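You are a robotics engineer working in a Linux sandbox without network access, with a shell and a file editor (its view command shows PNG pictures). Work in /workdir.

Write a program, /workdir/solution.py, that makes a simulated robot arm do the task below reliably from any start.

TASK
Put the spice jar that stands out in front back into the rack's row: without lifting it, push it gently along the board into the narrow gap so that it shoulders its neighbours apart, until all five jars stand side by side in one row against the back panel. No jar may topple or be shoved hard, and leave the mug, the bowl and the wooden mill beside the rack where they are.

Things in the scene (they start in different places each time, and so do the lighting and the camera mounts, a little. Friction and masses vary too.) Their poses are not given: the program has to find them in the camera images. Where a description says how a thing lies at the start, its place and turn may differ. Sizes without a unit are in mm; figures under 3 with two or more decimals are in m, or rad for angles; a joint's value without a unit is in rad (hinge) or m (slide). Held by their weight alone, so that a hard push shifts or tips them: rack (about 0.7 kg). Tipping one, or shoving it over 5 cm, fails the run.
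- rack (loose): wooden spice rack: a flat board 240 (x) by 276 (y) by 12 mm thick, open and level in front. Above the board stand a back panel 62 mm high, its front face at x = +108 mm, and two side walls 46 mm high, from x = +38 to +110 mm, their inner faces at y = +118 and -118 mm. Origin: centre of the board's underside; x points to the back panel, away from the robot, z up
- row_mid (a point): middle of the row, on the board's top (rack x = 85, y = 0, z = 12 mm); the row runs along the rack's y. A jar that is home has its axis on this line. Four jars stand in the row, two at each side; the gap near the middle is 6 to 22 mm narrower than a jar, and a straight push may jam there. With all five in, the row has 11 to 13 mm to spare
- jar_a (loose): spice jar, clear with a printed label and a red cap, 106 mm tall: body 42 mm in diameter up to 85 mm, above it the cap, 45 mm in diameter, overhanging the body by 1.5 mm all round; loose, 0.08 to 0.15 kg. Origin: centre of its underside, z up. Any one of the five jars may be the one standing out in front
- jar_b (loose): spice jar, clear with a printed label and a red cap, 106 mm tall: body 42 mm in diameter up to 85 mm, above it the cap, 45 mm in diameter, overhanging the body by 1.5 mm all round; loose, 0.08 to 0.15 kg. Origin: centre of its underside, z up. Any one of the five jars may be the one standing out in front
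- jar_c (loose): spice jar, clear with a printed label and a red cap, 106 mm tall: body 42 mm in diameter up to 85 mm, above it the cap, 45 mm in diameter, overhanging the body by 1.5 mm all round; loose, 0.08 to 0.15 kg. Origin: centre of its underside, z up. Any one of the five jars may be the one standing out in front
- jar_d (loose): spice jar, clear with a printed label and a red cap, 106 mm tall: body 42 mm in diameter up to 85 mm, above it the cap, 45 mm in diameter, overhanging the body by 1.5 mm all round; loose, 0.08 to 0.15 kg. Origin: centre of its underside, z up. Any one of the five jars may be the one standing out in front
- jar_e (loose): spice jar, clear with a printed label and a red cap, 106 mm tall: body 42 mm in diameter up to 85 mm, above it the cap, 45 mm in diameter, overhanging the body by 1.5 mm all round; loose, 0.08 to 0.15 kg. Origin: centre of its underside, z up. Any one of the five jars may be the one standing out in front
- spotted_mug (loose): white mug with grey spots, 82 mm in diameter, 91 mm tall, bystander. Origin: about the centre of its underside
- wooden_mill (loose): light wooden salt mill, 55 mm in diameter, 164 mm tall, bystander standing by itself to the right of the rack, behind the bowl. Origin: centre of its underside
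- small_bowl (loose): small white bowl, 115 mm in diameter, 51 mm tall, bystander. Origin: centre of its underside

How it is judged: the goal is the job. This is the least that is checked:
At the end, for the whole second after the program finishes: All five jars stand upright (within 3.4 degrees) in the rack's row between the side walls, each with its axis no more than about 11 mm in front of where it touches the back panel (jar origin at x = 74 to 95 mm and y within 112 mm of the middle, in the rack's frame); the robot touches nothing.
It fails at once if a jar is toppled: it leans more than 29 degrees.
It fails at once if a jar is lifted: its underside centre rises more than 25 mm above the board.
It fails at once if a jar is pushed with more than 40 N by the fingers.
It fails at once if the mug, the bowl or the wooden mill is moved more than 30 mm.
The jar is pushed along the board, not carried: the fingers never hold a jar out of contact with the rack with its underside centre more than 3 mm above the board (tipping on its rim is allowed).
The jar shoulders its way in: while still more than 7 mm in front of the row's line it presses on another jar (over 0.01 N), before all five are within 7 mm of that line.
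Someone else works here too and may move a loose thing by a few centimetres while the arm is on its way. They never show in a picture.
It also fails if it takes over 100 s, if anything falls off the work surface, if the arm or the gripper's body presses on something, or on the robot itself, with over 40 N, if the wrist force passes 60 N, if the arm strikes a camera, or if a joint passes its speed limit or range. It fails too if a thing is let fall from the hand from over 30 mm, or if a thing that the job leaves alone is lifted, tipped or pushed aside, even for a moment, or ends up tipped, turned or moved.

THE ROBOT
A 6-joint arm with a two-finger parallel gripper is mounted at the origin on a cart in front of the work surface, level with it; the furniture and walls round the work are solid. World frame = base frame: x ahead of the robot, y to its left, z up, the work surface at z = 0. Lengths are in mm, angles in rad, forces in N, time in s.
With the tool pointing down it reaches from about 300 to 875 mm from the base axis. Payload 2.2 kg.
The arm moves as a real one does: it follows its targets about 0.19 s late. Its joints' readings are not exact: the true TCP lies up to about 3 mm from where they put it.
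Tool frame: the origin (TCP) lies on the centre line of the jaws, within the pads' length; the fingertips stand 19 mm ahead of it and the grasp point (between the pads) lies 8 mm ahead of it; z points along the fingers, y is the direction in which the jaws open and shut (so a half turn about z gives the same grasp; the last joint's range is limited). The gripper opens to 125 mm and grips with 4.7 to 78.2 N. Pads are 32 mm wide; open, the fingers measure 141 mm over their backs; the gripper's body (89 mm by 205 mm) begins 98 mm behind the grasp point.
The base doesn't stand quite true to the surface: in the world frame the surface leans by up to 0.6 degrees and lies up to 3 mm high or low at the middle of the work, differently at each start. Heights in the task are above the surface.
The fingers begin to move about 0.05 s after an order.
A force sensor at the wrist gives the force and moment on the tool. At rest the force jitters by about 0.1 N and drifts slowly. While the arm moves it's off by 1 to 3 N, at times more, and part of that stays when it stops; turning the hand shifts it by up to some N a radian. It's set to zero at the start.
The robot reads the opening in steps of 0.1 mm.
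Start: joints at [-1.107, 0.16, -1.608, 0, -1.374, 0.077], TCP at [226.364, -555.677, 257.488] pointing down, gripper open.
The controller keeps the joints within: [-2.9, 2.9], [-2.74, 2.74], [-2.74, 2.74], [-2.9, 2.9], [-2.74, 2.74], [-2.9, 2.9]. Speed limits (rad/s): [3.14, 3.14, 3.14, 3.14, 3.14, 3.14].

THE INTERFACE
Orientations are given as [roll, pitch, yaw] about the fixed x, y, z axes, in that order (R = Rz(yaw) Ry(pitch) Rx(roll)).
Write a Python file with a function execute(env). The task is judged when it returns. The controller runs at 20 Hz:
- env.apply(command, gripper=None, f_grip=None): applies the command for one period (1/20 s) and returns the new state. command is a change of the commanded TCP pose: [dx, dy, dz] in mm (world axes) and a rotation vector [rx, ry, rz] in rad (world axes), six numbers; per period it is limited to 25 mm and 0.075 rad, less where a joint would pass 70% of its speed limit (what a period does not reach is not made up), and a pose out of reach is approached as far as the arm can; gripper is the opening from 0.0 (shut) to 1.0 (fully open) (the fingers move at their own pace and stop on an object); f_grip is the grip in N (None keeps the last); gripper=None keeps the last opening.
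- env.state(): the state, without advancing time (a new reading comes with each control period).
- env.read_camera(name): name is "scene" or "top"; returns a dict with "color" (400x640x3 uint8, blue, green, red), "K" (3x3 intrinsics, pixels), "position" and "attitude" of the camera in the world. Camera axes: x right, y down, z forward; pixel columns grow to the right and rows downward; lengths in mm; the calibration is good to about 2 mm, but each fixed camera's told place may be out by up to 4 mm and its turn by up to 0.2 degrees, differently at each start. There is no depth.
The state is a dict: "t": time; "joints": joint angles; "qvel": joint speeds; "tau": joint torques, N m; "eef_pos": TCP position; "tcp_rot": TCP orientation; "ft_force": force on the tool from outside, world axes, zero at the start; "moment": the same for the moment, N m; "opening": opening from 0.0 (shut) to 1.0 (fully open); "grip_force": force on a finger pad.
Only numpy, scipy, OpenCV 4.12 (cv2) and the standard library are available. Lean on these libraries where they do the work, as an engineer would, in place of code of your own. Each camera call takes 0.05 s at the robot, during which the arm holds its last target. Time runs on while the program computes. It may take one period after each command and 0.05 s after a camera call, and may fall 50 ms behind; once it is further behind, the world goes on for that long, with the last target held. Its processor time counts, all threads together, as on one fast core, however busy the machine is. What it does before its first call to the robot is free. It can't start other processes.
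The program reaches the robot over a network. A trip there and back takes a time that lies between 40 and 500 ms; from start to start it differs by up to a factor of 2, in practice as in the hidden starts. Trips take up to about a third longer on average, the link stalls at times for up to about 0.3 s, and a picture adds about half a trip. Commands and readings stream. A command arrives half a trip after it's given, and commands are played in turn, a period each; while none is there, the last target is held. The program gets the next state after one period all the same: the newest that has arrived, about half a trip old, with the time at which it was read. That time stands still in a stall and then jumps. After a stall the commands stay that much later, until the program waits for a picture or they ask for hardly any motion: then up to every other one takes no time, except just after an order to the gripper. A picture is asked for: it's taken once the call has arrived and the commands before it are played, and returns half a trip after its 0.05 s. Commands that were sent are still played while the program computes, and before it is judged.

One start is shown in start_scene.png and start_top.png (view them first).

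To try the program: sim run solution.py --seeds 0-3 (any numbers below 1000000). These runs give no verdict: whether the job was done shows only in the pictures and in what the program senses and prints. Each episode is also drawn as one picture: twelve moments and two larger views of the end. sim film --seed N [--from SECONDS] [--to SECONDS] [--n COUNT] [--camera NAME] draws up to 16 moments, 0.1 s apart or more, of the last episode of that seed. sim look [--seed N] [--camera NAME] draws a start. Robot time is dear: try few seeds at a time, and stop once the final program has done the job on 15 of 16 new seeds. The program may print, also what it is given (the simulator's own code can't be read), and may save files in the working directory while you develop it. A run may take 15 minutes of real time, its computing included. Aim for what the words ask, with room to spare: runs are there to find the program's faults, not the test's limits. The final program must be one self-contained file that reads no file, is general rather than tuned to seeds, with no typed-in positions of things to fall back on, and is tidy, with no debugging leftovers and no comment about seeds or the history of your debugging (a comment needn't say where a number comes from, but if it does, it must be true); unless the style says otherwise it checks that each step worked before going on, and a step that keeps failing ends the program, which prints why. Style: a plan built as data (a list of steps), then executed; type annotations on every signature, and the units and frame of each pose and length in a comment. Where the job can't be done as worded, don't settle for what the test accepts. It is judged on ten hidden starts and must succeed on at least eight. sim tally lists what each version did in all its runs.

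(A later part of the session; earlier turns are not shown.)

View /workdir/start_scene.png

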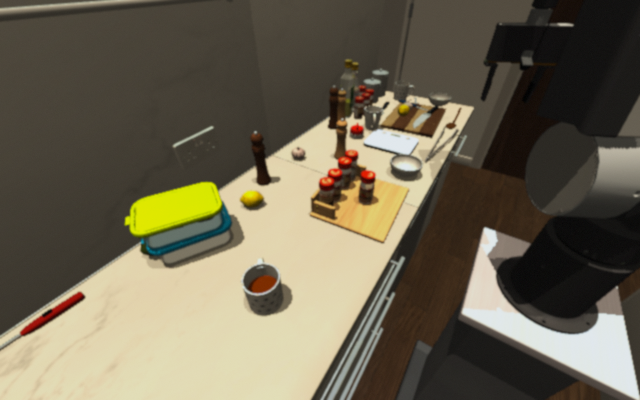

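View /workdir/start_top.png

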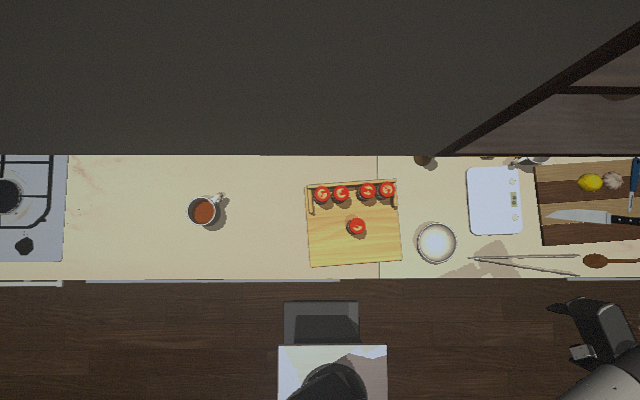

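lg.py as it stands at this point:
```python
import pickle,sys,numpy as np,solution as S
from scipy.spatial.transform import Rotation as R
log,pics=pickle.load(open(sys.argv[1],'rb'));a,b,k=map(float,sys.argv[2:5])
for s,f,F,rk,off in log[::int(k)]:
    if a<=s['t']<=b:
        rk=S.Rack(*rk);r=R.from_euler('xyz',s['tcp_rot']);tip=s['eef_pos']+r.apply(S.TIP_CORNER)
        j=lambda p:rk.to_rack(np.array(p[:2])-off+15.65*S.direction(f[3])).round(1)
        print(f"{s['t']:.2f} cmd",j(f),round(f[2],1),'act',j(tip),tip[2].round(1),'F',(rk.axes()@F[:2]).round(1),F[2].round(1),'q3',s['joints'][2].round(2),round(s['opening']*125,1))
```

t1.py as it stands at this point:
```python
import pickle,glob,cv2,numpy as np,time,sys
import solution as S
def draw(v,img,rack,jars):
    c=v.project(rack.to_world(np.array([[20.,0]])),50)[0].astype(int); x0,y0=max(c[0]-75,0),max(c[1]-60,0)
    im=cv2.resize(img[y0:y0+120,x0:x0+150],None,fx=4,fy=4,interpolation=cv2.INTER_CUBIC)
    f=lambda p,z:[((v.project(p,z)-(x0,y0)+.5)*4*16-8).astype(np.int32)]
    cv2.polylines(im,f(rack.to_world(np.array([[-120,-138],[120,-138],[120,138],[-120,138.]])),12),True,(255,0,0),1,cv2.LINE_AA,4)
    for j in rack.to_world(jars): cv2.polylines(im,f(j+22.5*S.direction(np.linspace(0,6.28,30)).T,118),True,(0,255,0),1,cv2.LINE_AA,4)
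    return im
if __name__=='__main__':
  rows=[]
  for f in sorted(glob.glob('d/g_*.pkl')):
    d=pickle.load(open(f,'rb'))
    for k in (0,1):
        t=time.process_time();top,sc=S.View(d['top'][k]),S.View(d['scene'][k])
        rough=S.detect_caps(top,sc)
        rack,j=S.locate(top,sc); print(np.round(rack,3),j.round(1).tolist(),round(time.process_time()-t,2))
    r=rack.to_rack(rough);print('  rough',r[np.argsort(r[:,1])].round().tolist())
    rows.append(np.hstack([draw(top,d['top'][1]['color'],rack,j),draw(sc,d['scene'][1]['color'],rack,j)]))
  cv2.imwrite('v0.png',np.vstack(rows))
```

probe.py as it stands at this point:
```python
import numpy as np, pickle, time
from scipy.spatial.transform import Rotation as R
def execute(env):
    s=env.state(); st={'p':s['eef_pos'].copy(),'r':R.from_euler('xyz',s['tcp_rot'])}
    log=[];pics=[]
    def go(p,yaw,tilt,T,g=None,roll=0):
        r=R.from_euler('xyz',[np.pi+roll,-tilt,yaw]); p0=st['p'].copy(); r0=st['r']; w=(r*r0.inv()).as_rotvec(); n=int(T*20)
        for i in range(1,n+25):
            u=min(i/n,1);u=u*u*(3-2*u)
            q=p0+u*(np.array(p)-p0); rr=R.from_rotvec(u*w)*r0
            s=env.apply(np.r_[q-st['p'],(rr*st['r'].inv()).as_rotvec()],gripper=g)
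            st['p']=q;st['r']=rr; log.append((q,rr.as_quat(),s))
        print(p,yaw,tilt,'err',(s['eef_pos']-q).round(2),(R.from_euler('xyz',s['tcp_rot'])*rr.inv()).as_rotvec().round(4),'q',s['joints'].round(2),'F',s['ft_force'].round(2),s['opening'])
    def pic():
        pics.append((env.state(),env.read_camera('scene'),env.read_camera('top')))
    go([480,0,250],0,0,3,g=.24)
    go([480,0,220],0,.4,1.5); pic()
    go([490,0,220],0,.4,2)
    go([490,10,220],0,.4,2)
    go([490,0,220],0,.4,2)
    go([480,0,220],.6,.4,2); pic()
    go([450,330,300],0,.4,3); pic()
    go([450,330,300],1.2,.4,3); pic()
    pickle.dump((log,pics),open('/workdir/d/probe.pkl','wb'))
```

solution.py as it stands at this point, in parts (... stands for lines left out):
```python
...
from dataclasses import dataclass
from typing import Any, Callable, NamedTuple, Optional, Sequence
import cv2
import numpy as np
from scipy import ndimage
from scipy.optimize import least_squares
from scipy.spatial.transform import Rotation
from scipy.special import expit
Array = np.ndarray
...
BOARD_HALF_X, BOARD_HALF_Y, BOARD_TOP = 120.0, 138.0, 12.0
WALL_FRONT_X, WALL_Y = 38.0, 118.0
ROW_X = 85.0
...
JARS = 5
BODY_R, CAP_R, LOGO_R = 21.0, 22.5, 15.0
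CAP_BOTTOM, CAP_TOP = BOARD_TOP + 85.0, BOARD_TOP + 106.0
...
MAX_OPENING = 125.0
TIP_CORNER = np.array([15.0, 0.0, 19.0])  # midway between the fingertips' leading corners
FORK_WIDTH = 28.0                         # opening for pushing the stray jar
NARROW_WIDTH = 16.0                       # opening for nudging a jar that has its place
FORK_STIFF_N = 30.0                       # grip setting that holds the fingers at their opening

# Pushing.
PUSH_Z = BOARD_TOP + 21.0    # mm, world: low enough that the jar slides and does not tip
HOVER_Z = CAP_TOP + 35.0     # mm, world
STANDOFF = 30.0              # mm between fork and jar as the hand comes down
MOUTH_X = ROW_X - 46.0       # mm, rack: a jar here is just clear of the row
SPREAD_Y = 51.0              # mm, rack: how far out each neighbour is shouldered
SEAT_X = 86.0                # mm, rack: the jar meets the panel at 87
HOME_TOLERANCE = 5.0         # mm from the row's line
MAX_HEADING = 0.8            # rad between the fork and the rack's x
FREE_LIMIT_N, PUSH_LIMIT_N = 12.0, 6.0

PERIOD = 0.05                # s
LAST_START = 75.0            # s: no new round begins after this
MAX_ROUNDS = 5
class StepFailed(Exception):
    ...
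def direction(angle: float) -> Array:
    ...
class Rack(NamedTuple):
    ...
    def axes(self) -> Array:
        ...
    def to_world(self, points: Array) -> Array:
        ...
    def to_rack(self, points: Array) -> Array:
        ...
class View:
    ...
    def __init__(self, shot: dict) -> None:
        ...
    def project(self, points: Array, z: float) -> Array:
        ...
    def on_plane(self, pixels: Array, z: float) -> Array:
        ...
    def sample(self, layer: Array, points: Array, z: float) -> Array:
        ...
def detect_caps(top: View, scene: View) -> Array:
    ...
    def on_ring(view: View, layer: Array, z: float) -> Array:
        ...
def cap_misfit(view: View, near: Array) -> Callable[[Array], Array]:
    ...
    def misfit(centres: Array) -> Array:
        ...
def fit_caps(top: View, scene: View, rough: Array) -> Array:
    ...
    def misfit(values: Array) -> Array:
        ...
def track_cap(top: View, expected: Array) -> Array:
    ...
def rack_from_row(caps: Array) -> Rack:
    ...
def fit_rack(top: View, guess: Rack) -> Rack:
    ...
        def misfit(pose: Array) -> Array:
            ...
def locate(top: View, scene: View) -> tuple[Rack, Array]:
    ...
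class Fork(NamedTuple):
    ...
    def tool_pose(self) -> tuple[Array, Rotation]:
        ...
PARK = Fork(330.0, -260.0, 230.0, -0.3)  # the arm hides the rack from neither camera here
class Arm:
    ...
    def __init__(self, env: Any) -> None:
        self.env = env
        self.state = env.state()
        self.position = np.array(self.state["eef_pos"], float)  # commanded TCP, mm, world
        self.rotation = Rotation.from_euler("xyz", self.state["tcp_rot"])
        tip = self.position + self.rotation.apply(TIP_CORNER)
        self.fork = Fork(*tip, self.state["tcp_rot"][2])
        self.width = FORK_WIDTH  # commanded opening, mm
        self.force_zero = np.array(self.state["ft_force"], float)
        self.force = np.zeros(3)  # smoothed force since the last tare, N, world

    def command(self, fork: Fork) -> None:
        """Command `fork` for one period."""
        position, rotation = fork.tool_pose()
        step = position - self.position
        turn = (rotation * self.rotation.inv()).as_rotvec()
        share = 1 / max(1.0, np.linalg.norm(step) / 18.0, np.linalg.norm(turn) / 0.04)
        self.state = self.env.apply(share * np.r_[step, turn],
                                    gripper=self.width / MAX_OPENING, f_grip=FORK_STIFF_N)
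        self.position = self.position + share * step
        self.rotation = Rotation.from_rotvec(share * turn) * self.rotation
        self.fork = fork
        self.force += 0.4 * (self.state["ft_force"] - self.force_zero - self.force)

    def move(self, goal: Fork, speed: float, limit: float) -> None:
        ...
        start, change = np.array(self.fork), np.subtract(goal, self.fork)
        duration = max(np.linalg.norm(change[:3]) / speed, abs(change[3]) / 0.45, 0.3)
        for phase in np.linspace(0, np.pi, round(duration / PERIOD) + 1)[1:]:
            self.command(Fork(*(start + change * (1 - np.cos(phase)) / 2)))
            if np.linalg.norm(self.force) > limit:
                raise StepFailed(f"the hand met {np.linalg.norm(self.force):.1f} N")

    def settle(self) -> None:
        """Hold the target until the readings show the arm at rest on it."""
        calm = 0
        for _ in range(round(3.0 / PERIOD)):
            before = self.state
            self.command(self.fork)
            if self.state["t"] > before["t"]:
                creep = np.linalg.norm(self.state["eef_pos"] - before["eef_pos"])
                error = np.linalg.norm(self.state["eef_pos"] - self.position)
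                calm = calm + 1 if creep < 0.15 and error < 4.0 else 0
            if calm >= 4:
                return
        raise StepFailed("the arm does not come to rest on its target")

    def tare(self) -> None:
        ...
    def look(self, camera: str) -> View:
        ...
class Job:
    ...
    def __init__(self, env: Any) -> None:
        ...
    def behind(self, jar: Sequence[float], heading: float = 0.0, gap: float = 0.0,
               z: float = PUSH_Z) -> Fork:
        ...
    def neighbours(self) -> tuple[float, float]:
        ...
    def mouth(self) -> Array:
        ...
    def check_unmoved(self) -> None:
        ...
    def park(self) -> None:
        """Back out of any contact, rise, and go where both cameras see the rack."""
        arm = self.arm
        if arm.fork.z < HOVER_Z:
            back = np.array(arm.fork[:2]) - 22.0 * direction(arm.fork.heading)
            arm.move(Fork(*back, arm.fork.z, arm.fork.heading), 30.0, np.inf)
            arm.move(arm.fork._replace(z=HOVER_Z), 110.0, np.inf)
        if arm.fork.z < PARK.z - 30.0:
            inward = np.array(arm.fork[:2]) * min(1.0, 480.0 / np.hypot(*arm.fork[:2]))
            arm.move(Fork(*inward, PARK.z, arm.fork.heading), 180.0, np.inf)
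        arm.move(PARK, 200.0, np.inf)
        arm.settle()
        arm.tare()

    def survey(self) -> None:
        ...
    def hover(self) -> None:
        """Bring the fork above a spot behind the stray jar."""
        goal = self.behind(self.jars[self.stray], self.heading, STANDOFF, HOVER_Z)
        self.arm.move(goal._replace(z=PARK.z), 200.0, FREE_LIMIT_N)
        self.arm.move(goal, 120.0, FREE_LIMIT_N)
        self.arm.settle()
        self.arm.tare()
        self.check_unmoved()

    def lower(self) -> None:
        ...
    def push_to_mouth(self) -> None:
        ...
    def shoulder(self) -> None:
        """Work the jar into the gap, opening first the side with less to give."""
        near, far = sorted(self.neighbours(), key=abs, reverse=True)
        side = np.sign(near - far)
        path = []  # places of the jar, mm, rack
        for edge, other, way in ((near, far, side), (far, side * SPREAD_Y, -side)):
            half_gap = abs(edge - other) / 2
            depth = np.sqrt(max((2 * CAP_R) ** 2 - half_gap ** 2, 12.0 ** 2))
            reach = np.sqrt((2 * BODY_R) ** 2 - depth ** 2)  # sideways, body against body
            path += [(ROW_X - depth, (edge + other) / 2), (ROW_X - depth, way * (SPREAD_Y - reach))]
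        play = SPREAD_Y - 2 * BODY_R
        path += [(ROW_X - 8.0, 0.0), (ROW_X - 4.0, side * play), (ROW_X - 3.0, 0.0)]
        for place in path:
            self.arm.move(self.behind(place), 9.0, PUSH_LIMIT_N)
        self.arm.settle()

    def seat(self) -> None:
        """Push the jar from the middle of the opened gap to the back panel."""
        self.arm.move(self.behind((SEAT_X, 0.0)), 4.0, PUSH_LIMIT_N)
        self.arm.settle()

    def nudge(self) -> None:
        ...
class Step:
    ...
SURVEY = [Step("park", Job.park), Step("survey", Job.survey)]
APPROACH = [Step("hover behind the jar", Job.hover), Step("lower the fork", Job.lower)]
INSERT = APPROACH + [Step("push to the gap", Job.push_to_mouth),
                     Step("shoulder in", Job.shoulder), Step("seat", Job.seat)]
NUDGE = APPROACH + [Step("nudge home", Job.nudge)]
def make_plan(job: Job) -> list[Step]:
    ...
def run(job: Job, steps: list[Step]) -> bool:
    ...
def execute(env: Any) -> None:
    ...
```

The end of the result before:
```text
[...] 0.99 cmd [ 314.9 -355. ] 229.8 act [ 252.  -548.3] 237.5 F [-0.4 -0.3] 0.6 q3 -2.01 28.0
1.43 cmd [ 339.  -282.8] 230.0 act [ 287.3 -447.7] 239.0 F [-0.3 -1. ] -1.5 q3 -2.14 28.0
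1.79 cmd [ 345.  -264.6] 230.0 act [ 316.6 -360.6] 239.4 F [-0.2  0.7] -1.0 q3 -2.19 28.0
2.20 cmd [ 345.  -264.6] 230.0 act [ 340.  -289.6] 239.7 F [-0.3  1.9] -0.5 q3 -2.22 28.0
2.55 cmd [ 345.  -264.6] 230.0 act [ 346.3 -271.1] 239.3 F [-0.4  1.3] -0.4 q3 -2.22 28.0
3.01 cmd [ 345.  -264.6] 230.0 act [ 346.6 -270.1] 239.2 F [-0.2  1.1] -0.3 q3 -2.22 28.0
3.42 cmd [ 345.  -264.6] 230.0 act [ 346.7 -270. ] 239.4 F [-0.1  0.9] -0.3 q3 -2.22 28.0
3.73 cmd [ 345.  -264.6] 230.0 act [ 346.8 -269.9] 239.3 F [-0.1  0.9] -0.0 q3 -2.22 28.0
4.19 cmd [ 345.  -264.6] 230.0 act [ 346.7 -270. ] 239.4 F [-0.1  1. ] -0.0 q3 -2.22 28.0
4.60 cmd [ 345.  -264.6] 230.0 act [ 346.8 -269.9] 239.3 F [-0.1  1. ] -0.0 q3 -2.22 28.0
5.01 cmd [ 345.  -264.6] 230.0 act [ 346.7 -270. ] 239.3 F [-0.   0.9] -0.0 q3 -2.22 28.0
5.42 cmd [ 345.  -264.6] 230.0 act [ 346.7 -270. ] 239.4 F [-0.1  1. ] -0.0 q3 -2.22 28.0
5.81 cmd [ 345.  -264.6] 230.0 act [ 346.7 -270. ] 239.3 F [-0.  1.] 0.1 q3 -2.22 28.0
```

```bash
cd /workdir; python3 - <<'E'
s=open('solution.py').read()
s=s.replace('''        self.position = np.array(self.state["eef_pos"], float)  # commanded TCP, mm, world
        self.rotation = Rotation.from_euler("xyz", self.state["tcp_rot"])
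        tip = self.position + self.rotation.apply(TIP_CORNER)
        self.fork = Fork(*tip, self.state["tcp_rot"][2])
''','''        self.synchronise()
''')
s=s.replace('''    def command(self, fork''','''    def synchronise(self) -> None:
        """Take the measured pose as the commanded one, since commands are only changes."""
        self.position = np.array(self.state["eef_pos"], float)  # TCP, mm, world
        self.rotation = Rotation.from_euler("xyz", self.state["tcp_rot"])
        tip = self.position + self.rotation.apply(TIP_CORNER)
        self.fork = Fork(*tip, self.state["tcp_rot"][2])

    def command(self, fork''')
s=s.replace('''    def settle(self) -> None:
        """Hold the target until the readings show the arm at rest on it."""''','''    def settle(self, tolerance: float = 4.0) -> None:
        """Hold the target until the arm is seen at rest within `tolerance` (mm) of it."""''').replace("error < 4.0","error < tolerance")
s=s.replace('''        arm.settle()
        arm.tare()

    def survey''','''        arm.settle(tolerance=40.0)
        arm.synchronise()
        arm.tare()

    def survey''')
s=s.replace("SPREAD_Y = 51.0 ","SPREAD_Y = 47.5 ").replace("SEAT_X = 86.0 ","SEAT_X = 85.5 ")
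s=s.replace('''        play = SPREAD_Y - 2 * BODY_R
        path += [(ROW_X - 8.0, 0.0), (ROW_X - 4.0, side * play), (ROW_X - 3.0, 0.0)]
''','''        path.append((ROW_X - 5.0, 0.0))
''')
s=s.replace('''        """Push the jar from the middle of the opened gap to the back panel."""
        self.arm.move(self.behind((SEAT_X, 0.0)), 4.0, PUSH_LIMIT_N)
''','''        """Push the jar to the back panel and make room, so that no cap leans on the next."""
        sway = SPREAD_Y - 2 * BODY_R + 1.5  # mm; the last term is the jar's play in the fork
        for y in (0.0, sway, -sway, 1.0):
            self.arm.move(self.behind((SEAT_X, y)), 6.0, PUSH_LIMIT_N)
''')
open('solution.py','w').write(s)

import pickle,cv2,numpy as np
from scipy.spatial.transform import Rotation as R
log,pics=pickle.load(open('d/probe.pkl','rb'))
s,c,t=pics[0]
import solution as S
v=S.View(c);Rm=R.from_euler('xyz',s['tcp_rot']).as_matrix()
s,c,t=pics[2]
im=cv2.resize(c['color'],None,fx=2,fy=2);v=S.View(c)
for px in [(715,533),(660,460),(750,515)]:
    u0=v.project(s['eef_pos'][:2],s['eef_pos'][2]); p=u0+(np.array(px)-(400,600))/6
    ray=v.rotation@np.linalg.solve(v.intrinsics,[*p,1])
    for y in (-30,0,30):
        P=v.position+ray*(s['eef_pos'][1]+y-v.position[1])/ray[1]; print(px,((P-s['eef_pos'])@Rm).round())
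E
cat solution.py head.txt > dev.py; sim run dev.py --seeds 2-5
```

```text
(715, 533) [-52.  30. -59.]
(715, 533) [-53.   0. -85.]
(715, 533) [ -53.  -30. -111.]
(660, 460) [-31.  30. -66.]
(660, 460) [-34.   0. -91.]
(660, 460) [ -36.  -30. -117.]
(750, 515) [-56.  30. -70.]
(750, 515) [-56.   0. -95.]
(750, 515) [ -56.  -30. -120.]
seed 2: ran (44.91 s, 0.41 s of it while the program computed)
  peaks (forces smoothed over 0.04 s; joint_speed as a share of its limit): {'wrist_N': 2.21, 'joint_speed': 0.3}
  printed:
      3.1 s  park: done
    rack at (578.8, -8.1) mm, yaw -0.205 rad; jars in its frame: [[85.1, -92.7], [83.1, -37.9], [-63.3, -0.0], [83.2, 38.6], [84.7, 92.3]]
      3.1 s  survey: done
      8.6 s  hover behind the jar: done
     12.3 s  lower the fork: done
     19.8 s  push to the gap: done
     29.2 s  shoulder in: done
     35.7 s  seat: done
     41.2 s  park: done
    rack at (578.7, -8.1) mm, yaw -0.205 rad; jars in its frame: [[85.2, -93.1], [86.1, -49.1], [86.4, 1.3], [87.9, 50.6], [84.9, 94.8]]
     41.2 s  survey: done
    All five jars stand in the row.
    /workdir/d/r_1799215814662035859.pkl offset [-4.1 -2.2]
seed 3: ran (47.49 s, 0.27 s of it while the program computed)
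  peaks (forces smoothed over 0.04 s; joint_speed as a share of its limit): {'wrist_N': 5.72, 'joint_speed': 0.37}
  printed:
      2.8 s  park: done
    rack at (477.1, 83.3) mm, yaw 0.042 rad; jars in its frame: [[82.1, -92.0], [82.2, -37.2], [83.6, 35.0], [-72.8, 35.7], [81.0, 91.9]]
      2.8 s  survey: done
      8.6 s  hover behind the jar: done
     12.6 s  lower the fork: done
     21.3 s  push to the gap: done
     31.7 s  shoulder in: done
     38.4 s  seat: done
     43.9 s  park: done
    rack at (478.3, 83.5) mm, yaw 0.043 rad; jars in its frame: [[81.7, -95.1], [85.6, -51.1], [85.7, 0.2], [86.1, 50.9], [80.9, 94.6]]
     43.9 s  survey: done
    All five jars stand in the row.
    /workdir/d/r_1799215820502145730.pkl offset [0.7 1. ]
seed 4: ran (42.71 s, 0.35 s of it while the program computed)
  peaks (forces smoothed over 0.04 s; joint_speed as a share of its limit): {'wrist_N': 1.86, 'joint_speed': 0.31}
  printed:
      2.8 s  park: done
    rack at (493.3, -37.3) mm, yaw -0.214 rad; jars in its frame: [[86.1, -90.1], [84.0, -35.9], [7.2, 5.4], [85.7, 38.9], [84.4, 91.9]]
      2.8 s  survey: done
      8.3 s  hover behind the jar: done
     12.3 s  lower the fork: done
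     17.4 s  push to the gap: done
     27.7 s  shoulder in: done
     34.3 s  seat: done
     39.2 s  park: done
    rack at (493.3, -37.3) mm, yaw -0.214 rad; jars in its frame: [[85.9, -92.5], [87.8, -48.6], [87.2, -3.3], [86.6, 47.6], [84.3, 91.5]]
     39.2 s  survey: done
    All five jars stand in the row.
    /workdir/d/r_1799215815903848481.pkl offset [ 2.4 -3.9]
seed 5: ran (45.96 s, 0.43 s of it while the program computed)
  peaks (forces smoothed over 0.04 s; joint_speed as a share of its limit): {'wrist_N': 2.44, 'joint_speed': 0.4}
  printed:
      2.9 s  park: done
    rack at (596.0, 77.4) mm, yaw -0.110 rad; jars in its frame: [[83.9, -92.5], [84.1, -35.2], [-58.7, -23.2], [82.8, 41.7], [82.5, 91.5]]
      2.9 s  survey: done
      8.6 s  hover behind the jar: done
     12.5 s  lower the fork: done
     20.3 s  push to the gap: done
     30.3 s  shoulder in: done
     36.8 s  seat: done
     42.6 s  park: done
    rack at (596.0, 77.4) mm, yaw -0.110 rad; jars in its frame: [[83.8, -94.5], [86.7, -51.5], [87.1, -0.9], [87.4, 47.1], [82.6, 91.7]]
     42.6 s  survey: done
    All five jars stand in the row.
    /workdir/d/r_1799215809251306469.pkl offset [-0.1 -2.9]
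seed 2 drawn, picture: /workdir/pics/film_11_2.png
seed 3 drawn, picture: /workdir/pics/film_11_3.png
seed 4 drawn, picture: /workdir/pics/film_11_4.png
seed 5 drawn, picture: /workdir/pics/film_11_5.png
4 run
```

View /workdir/pics/film_11_3.png

```bash
cd /workdir; python3 lg.py d/r_1799215820502145730.pkl 10 41 7
cat > ends.py <<'E'
import pickle,sys,cv2,numpy as np,solution as S
from t1 import draw
rows=[]
for f in sys.argv[1:]:
    log,pics=pickle.load(open(f,'rb'))
    t,s=pics[-2][2],pics[-1][2];top,sc=S.View(t),S.View(s);rack,j=S.locate(top,sc)
    m=[p[2] for p in pics if p[1]=='top'][-2]
    rows.append(np.hstack([draw(top,m['color'],rack,j[:0]),draw(top,t['color'],rack,j),draw(sc,s['color'],rack,j[:0])]))
cv2.imwrite('v0.png',np.vstack(rows))
E
python3 ends.py d/r_17992158*.pkl
```

View /workdir/v0.png

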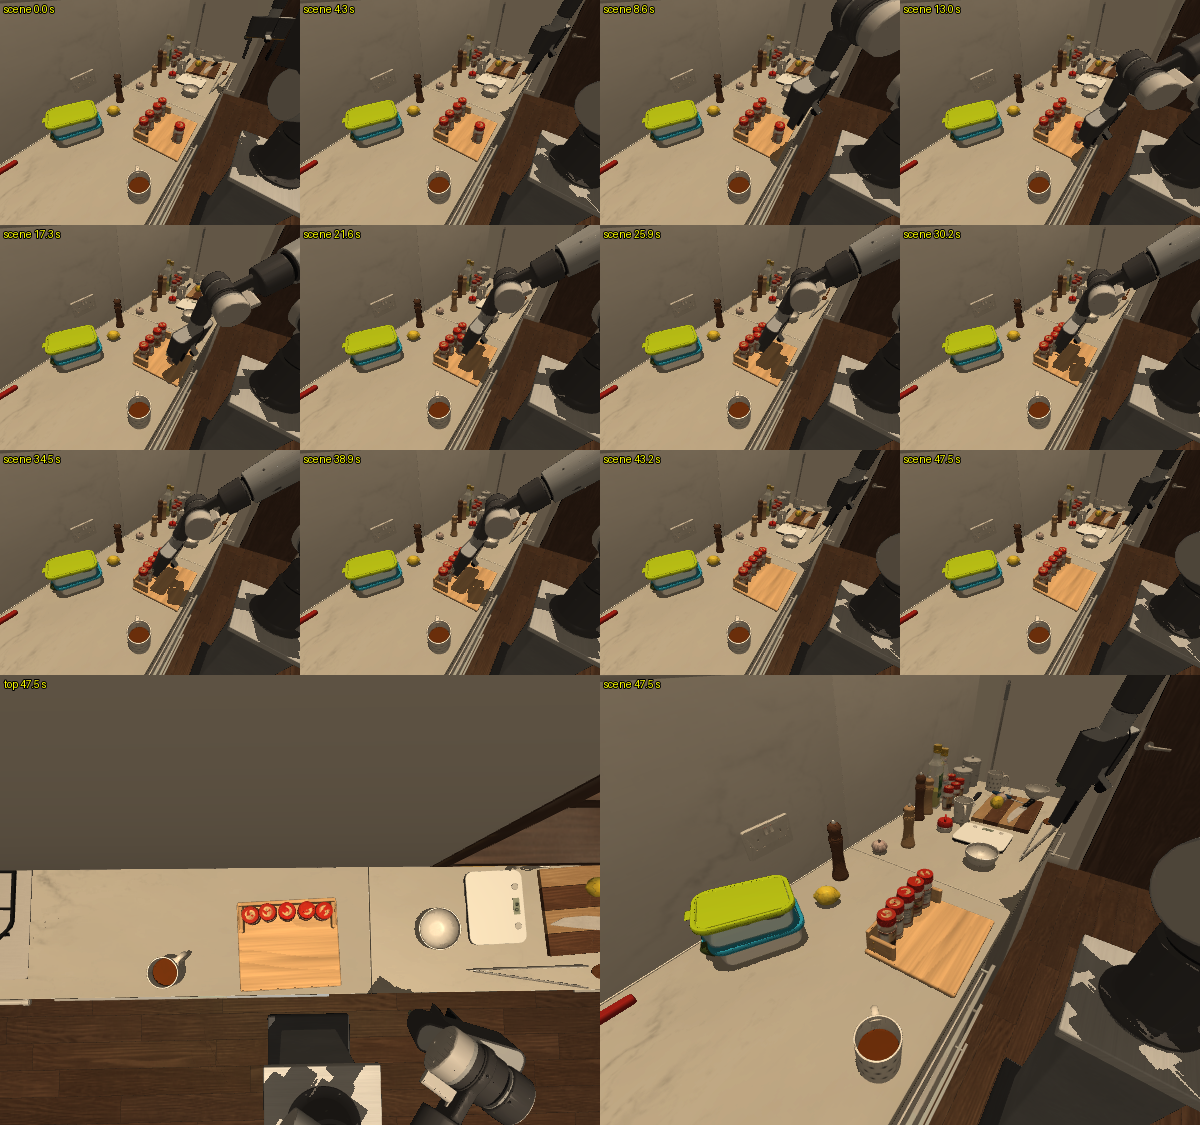

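```text
10.15 cmd [-101.5   45.1] 128.3 act [-101.3   45.4] 153.2 F [0.  0.2] -0.1 q3 -2.4 28.0
10.51 cmd [-101.5   45.1] 97.7 act [-101.2   45.6] 150.6 F [-0.5  0.2] 0.3 q3 -2.41 28.0
10.88 cmd [-101.5   45.1] 65.8 act [-101.2   45.5] 134.5 F [-0.2  0.3] 0.1 q3 -2.43 28.0
11.18 cmd [-101.5   45.1] 41.8 act [-101.2   45.5] 110.0 F [0.2 0.9] -0.3 q3 -2.46 28.0
11.57 cmd [-101.5   45.1] 33.0 act [-101.2   45.6] 74.9 F [-0.4  0.6] 0.3 q3 -2.49 28.0
11.87 cmd [-101.5   45.1] 33.0 act [-101.3   45.7] 51.3 F [0.3 0.4] -0.6 q3 -2.51 28.0
12.22 cmd [-101.5   45.1] 33.0 act [-101.3   45.4] 35.4 F [-0.1  0.1] 0.2 q3 -2.52 28.0
12.55 cmd [-101.5   45.1] 33.0 act [-101.1   45.5] 33.5 F [-0.1 -0.1] 0.2 q3 -2.52 28.0
13.89 cmd [-98.6  44.2] 33.0 act [-101.3   45.4] 33.2 F [-0.   0.1] -0.2 q3 -2.52 28.0
14.18 cmd [-89.4  41.1] 33.0 act [-101.3   45.4] 33.2 F [-0.2  0.1] -0.2 q3 -2.52 28.0
14.60 cmd [-78.1  37.4] 33.0 act [-101.2   44.1] 32.1 F [-0.3  0.1] -0.2 q3 -2.52 28.0
14.91 cmd [-70.3  34.9] 33.0 act [-94.   42.5] 33.0 F [-0.4 -0.1] -0.2 q3 -2.51 28.0
15.26 cmd [-68.6  34.3] 33.0 act [-83.2  39.3] 33.1 F [-0.4  0.2] 0.0 q3 -2.49 28.0
15.64 cmd [-64.7  32.9] 33.0 act [-74.   36.5] 33.0 F [0.2 0.3] -0.1 q3 -2.48 28.0
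15.98 cmd [-56.9  30.1] 33.0 act [-69.2  34.8] 33.1 F [-0.  -0.2] -0.2 q3 -2.47 28.0
16.29 cmd [-45.8  26.2] 33.0 act [-66.5  33.9] 33.2 F [-0.3  0. ] 0.0 q3 -2.47 28.0
16.68 cmd [-32.4  21.5] 33.0 act [-59.3  31.3] 33.1 F [-0.4  0.1] -0.1 q3 -2.46 28.0
16.93 cmd [-18.   16.3] 33.0 act [-52.4  28.9] 33.2 F [-0.2  0.9] -0.2 q3 -2.45 28.0
17.34 cmd [-3.6 11.2] 33.0 act [-38.1  23.8] 33.1 F [-0.2  0.1] -0.2 q3 -2.44 28.0
17.68 cmd [9.5 6.5] 33.0 act [-24.8  19. ] 33.1 F [-0.4 -0.1] 0.1 q3 -2.43 28.0
18.06 cmd [20.2  2.8] 33.0 act [-8.8 13.4] 33.1 F [-0.3  0. ] 0.1 q3 -2.41 28.0
18.43 cmd [27.5  0.2] 33.0 act [5.4 8.3] 33.1 F [-0.3  0.3] 0.3 q3 -2.39 28.0
18.76 cmd [30.8 -1. ] 33.0 act [16.5  4.4] 33.1 F [-0.4  0.6] -0.2 q3 -2.38 28.0
19.07 cmd [31.7 -1.1] 33.0 act [24.7  3. ] 33.1 F [-0.   0.3] 0.2 q3 -2.37 28.0
19.33 cmd [32.9 -1.1] 33.0 act [29.6  4.7] 33.1 F [-0.3 -0.1] 0.1 q3 -2.37 28.0
19.77 cmd [35.2 -1.1] 33.0 act [33.7  4.2] 33.9 F [ 0.3 -0.1] 0.2 q3 -2.37 28.0
20.11 cmd [39.  -1.1] 33.0 act [34.3  0.6] 34.0 F [-0.3 -0.2] -0.7 q3 -2.38 28.0
20.54 cmd [39.  -1.1] 33.0 act [34.9 -0.8] 33.7 F [-0.4 -0.1] -0.1 q3 -2.38 28.0
20.90 cmd [39.  -1.1] 33.0 act [37.3 -0.8] 32.3 F [-0.5 -0.1] -0.1 q3 -2.38 28.0
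21.25 cmd [39.  -1.1] 33.0 act [39.  -0.8] 33.0 F [-0.4  0. ] -0.4 q3 -2.38 28.0
22.37 cmd [39.1 -1.9] 33.0 act [38.4 -1.7] 33.2 F [ 0.1 -0. ] -0.0 q3 -2.38 28.0
22.77 cmd [42.2 -1.8] 33.0 act [38.4 -1.7] 33.1 F [ 0.1 -0. ] 0.0 q3 -2.38 28.0
23.15 cmd [46.7 -1.6] 33.0 act [39.3 -1.6] 33.2 F [ 0.2 -0. ] -0.0 q3 -2.37 28.0
23.43 cmd [51.6 -1.4] 33.0 act [41.6 -1.6] 33.2 F [ 0.4 -0.1] -0.1 q3 -2.37 28.0
23.82 cmd [55.7 -1.2] 33.0 act [46.2 -1.4] 33.2 F [0.  0.2] 0.2 q3 -2.37 28.0
24.15 cmd [57.9 -1.1] 33.0 act [50.8 -1.2] 33.2 F [0.  0.2] 0.2 q3 -2.36 28.0
24.47 cmd [58.1 -1.6] 33.0 act [54.8 -1. ] 33.2 F [-0.2  0. ] 0.4 q3 -2.35 28.0
24.87 cmd [58.1 -5. ] 33.0 act [57.5 -0.9] 33.1 F [-0.2  0.2] 0.6 q3 -2.35 28.0
25.21 cmd [58.1 -9.9] 33.0 act [58.3 -0.9] 33.2 F [-0.4  0.3] 0.5 q3 -2.35 28.0
25.57 cmd [ 58.1 -14. ] 33.0 act [58.6 -3.2] 33.1 F [-0.   0.5] 0.6 q3 -2.35 28.0
25.80 cmd [ 58.2 -15.2] 33.0 act [58.6 -5.9] 33.1 F [0.1 0.6] 0.7 q3 -2.35 28.0
26.29 cmd [ 59.8 -13.5] 33.0 act [ 59.2 -12.2] 33.7 F [0.2 0.4] -0.2 q3 -2.35 28.0
26.62 cmd [ 63.1 -10.2] 33.0 act [ 58.8 -14.6] 33.5 F [0.3 0.2] 0.2 q3 -2.35 28.0
27.00 cmd [66.1 -7.2] 33.0 act [ 58.4 -14.8] 32.7 F [ 0.6 -0.1] 0.1 q3 -2.35 28.0
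27.35 cmd [67.  -6.2] 33.0 act [ 61.1 -11.7] 32.6 F [-0.3  0.2] -0.2 q3 -2.35 28.0
27.70 cmd [67.  -4.3] 33.0 act [65.  -8.1] 33.1 F [-0.  -0.4] -0.3 q3 -2.34 28.0
28.00 cmd [67.  -0.1] 33.0 act [66.9 -6.3] 33.2 F [ 0.1 -0.3] -0.1 q3 -2.34 28.0
28.33 cmd [67.   4.7] 33.0 act [67.5 -5.2] 33.3 F [ 0.1 -0.3] 0.1 q3 -2.34 28.0
28.67 cmd [67.   8.4] 33.0 act [67.3 -2.2] 33.2 F [ 0.3 -0.1] -0.1 q3 -2.34 28.0
29.02 cmd [67.1  9.5] 33.0 act [67.1  2.4] 33.1 F [ 0.2 -0.5] 0.1 q3 -2.34 28.0
29.43 cmd [68.6  8.4] 33.0 act [67.3  7.6] 33.2 F [ 0.2 -0.2] 0.4 q3 -2.34 28.0
29.72 cmd [72.1  5.8] 33.0 act [67.2  9.4] 33.1 F [ 0.4 -0.2] 0.2 q3 -2.34 28.0
30.04 cmd [76.1  2.9] 33.0 act [67.8  9.8] 33.1 F [ 0.2 -0.2] 0.6 q3 -2.34 28.0
30.48 cmd [79.1  0.7] 33.0 act [71.7  6.8] 33.3 F [ 0.1 -0.4] -0.1 q3 -2.33 28.0
30.79 cmd [80. -0.] 33.0 act [74.8  4.3] 33.2 F [0.1 0.2] 0.6 q3 -2.33 28.0
31.18 cmd [80. -0.] 33.0 act [78.5  1.5] 33.1 F [0.1 0.1] 0.4 q3 -2.32 28.0
31.47 cmd [80. -0.] 33.0 act [79.8  0.5] 33.1 F [0.1 0.2] 0.1 q3 -2.32 28.0
31.85 cmd [80.2  0. ] 33.0 act [80.2  0.3] 33.2 F [0.1 0.2] 0.1 q3 -2.32 28.0
32.22 cmd [82.7 -0. ] 33.0 act [80.2  0.3] 33.2 F [0.1 0.1] 0.2 q3 -2.32 28.0
32.48 cmd [85.3 -0. ] 33.0 act [80.2  0.3] 33.2 F [0.  0.1] 0.1 q3 -2.32 28.0
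32.85 cmd [85.5  0.8] 33.0 act [81.8  0.4] 33.1 F [-0.2 -0. ] 0.5 q3 -2.32 28.0
33.29 cmd [85.5  3.7] 33.0 act [84.7  0.1] 32.9 F [-1.  -0.2] 1.3 q3 -2.32 28.0
33.63 cmd [85.5  6.5] 33.0 act [85.2 -0.1] 32.8 F [-3.1 -0.5] 2.6 q3 -2.32 28.0
33.97 cmd [85.5  6.9] 33.0 act [85.2  2.8] 32.8 F [-3.9 -1.4] 3.1 q3 -2.32 28.0
34.34 cmd [85.5  5.4] 33.0 act [85.7  6.4] 33.0 F [-2.7 -1.4] 1.3 q3 -2.31 28.0
34.53 cmd [85.5  2.8] 33.0 act [85.7  7.2] 33.1 F [-2.7 -1.1] 1.1 q3 -2.31 28.0
34.98 cmd [85.5 -0.5] 33.0 act [85.8  7. ] 33.1 F [-2.6 -0.9] 0.9 q3 -2.31 28.0
35.37 cmd [85.5 -3.6] 33.0 act [85.8  4.1] 33.0 F [-3.3  1. ] 1.2 q3 -2.31 28.0
35.72 cmd [85.5 -6. ] 33.0 act [86.1  0.6] 33.3 F [-2.6  0.6] -0.5 q3 -2.31 28.0
36.08 cmd [85.5 -7. ] 33.0 act [86.1 -2.6] 33.4 F [-2.9  1.1] -1.1 q3 -2.31 28.0
36.44 cmd [85.5 -6. ] 33.0 act [86.3 -5.1] 33.6 F [-2.7  1.1] -1.1 q3 -2.31 28.0
36.79 cmd [85.5 -3. ] 33.0 act [86.3 -6.4] 33.5 F [-1.7  0.8] -0.9 q3 -2.32 28.0
37.14 cmd [85.5 -0. ] 33.0 act [86.2 -6.6] 33.5 F [-0.9  0.6] -0.9 q3 -2.32 28.0
37.44 cmd [85.5  1. ] 33.0 act [86.1 -5.2] 33.6 F [-0.3 -0.2] -0.2 q3 -2.32 28.0
37.76 cmd [85.5  1. ] 33.0 act [86.  -1.6] 33.5 F [-0.1 -0.4] -0.4 q3 -2.32 28.0
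38.14 cmd [85.5  1. ] 33.0 act [85.8  0.9] 33.2 F [-0.4 -0.4] 0.3 q3 -2.32 28.0
38.52 cmd [83.4  1. ] 33.0 act [85.8  1.3] 33.2 F [-0.4 -0.7] 0.6 q3 -2.31 28.0
38.73 cmd [68.9  1. ] 33.0 act [85.7  1.3] 33.2 F [-0.3 -0.6] 0.7 q3 -2.31 28.0
39.22 cmd [63.3  1. ] 35.4 act [85.3  1.3] 33.1 F [ 0.5 -0.4] 0.5 q3 -2.32 28.0
39.56 cmd [63.3  1. ] 76.1 act [73.9  1.3] 33.2 F [0.4 0.2] 0.1 q3 -2.33 28.0
39.95 cmd [63.3  1. ] 132.3 act [63.8  1.2] 33.7 F [-0.1  0.1] -0.1 q3 -2.34 28.0
40.30 cmd [62.1  0.8] 154.9 act [63.  1.] 62.6 F [0.3 0.5] -0.4 q3 -2.33 28.0
40.65 cmd [16.1 -4.9] 222.6 act [63.8  1.3] 118.6 F [-0.7 -0.2] 0.3 q3 -2.29 28.0
40.98 cmd [  4.1 -20.6] 230.0 act [63.4  1. ] 150.5 F [0.7 0.2] 1.3 q3 -2.25 28.0
```

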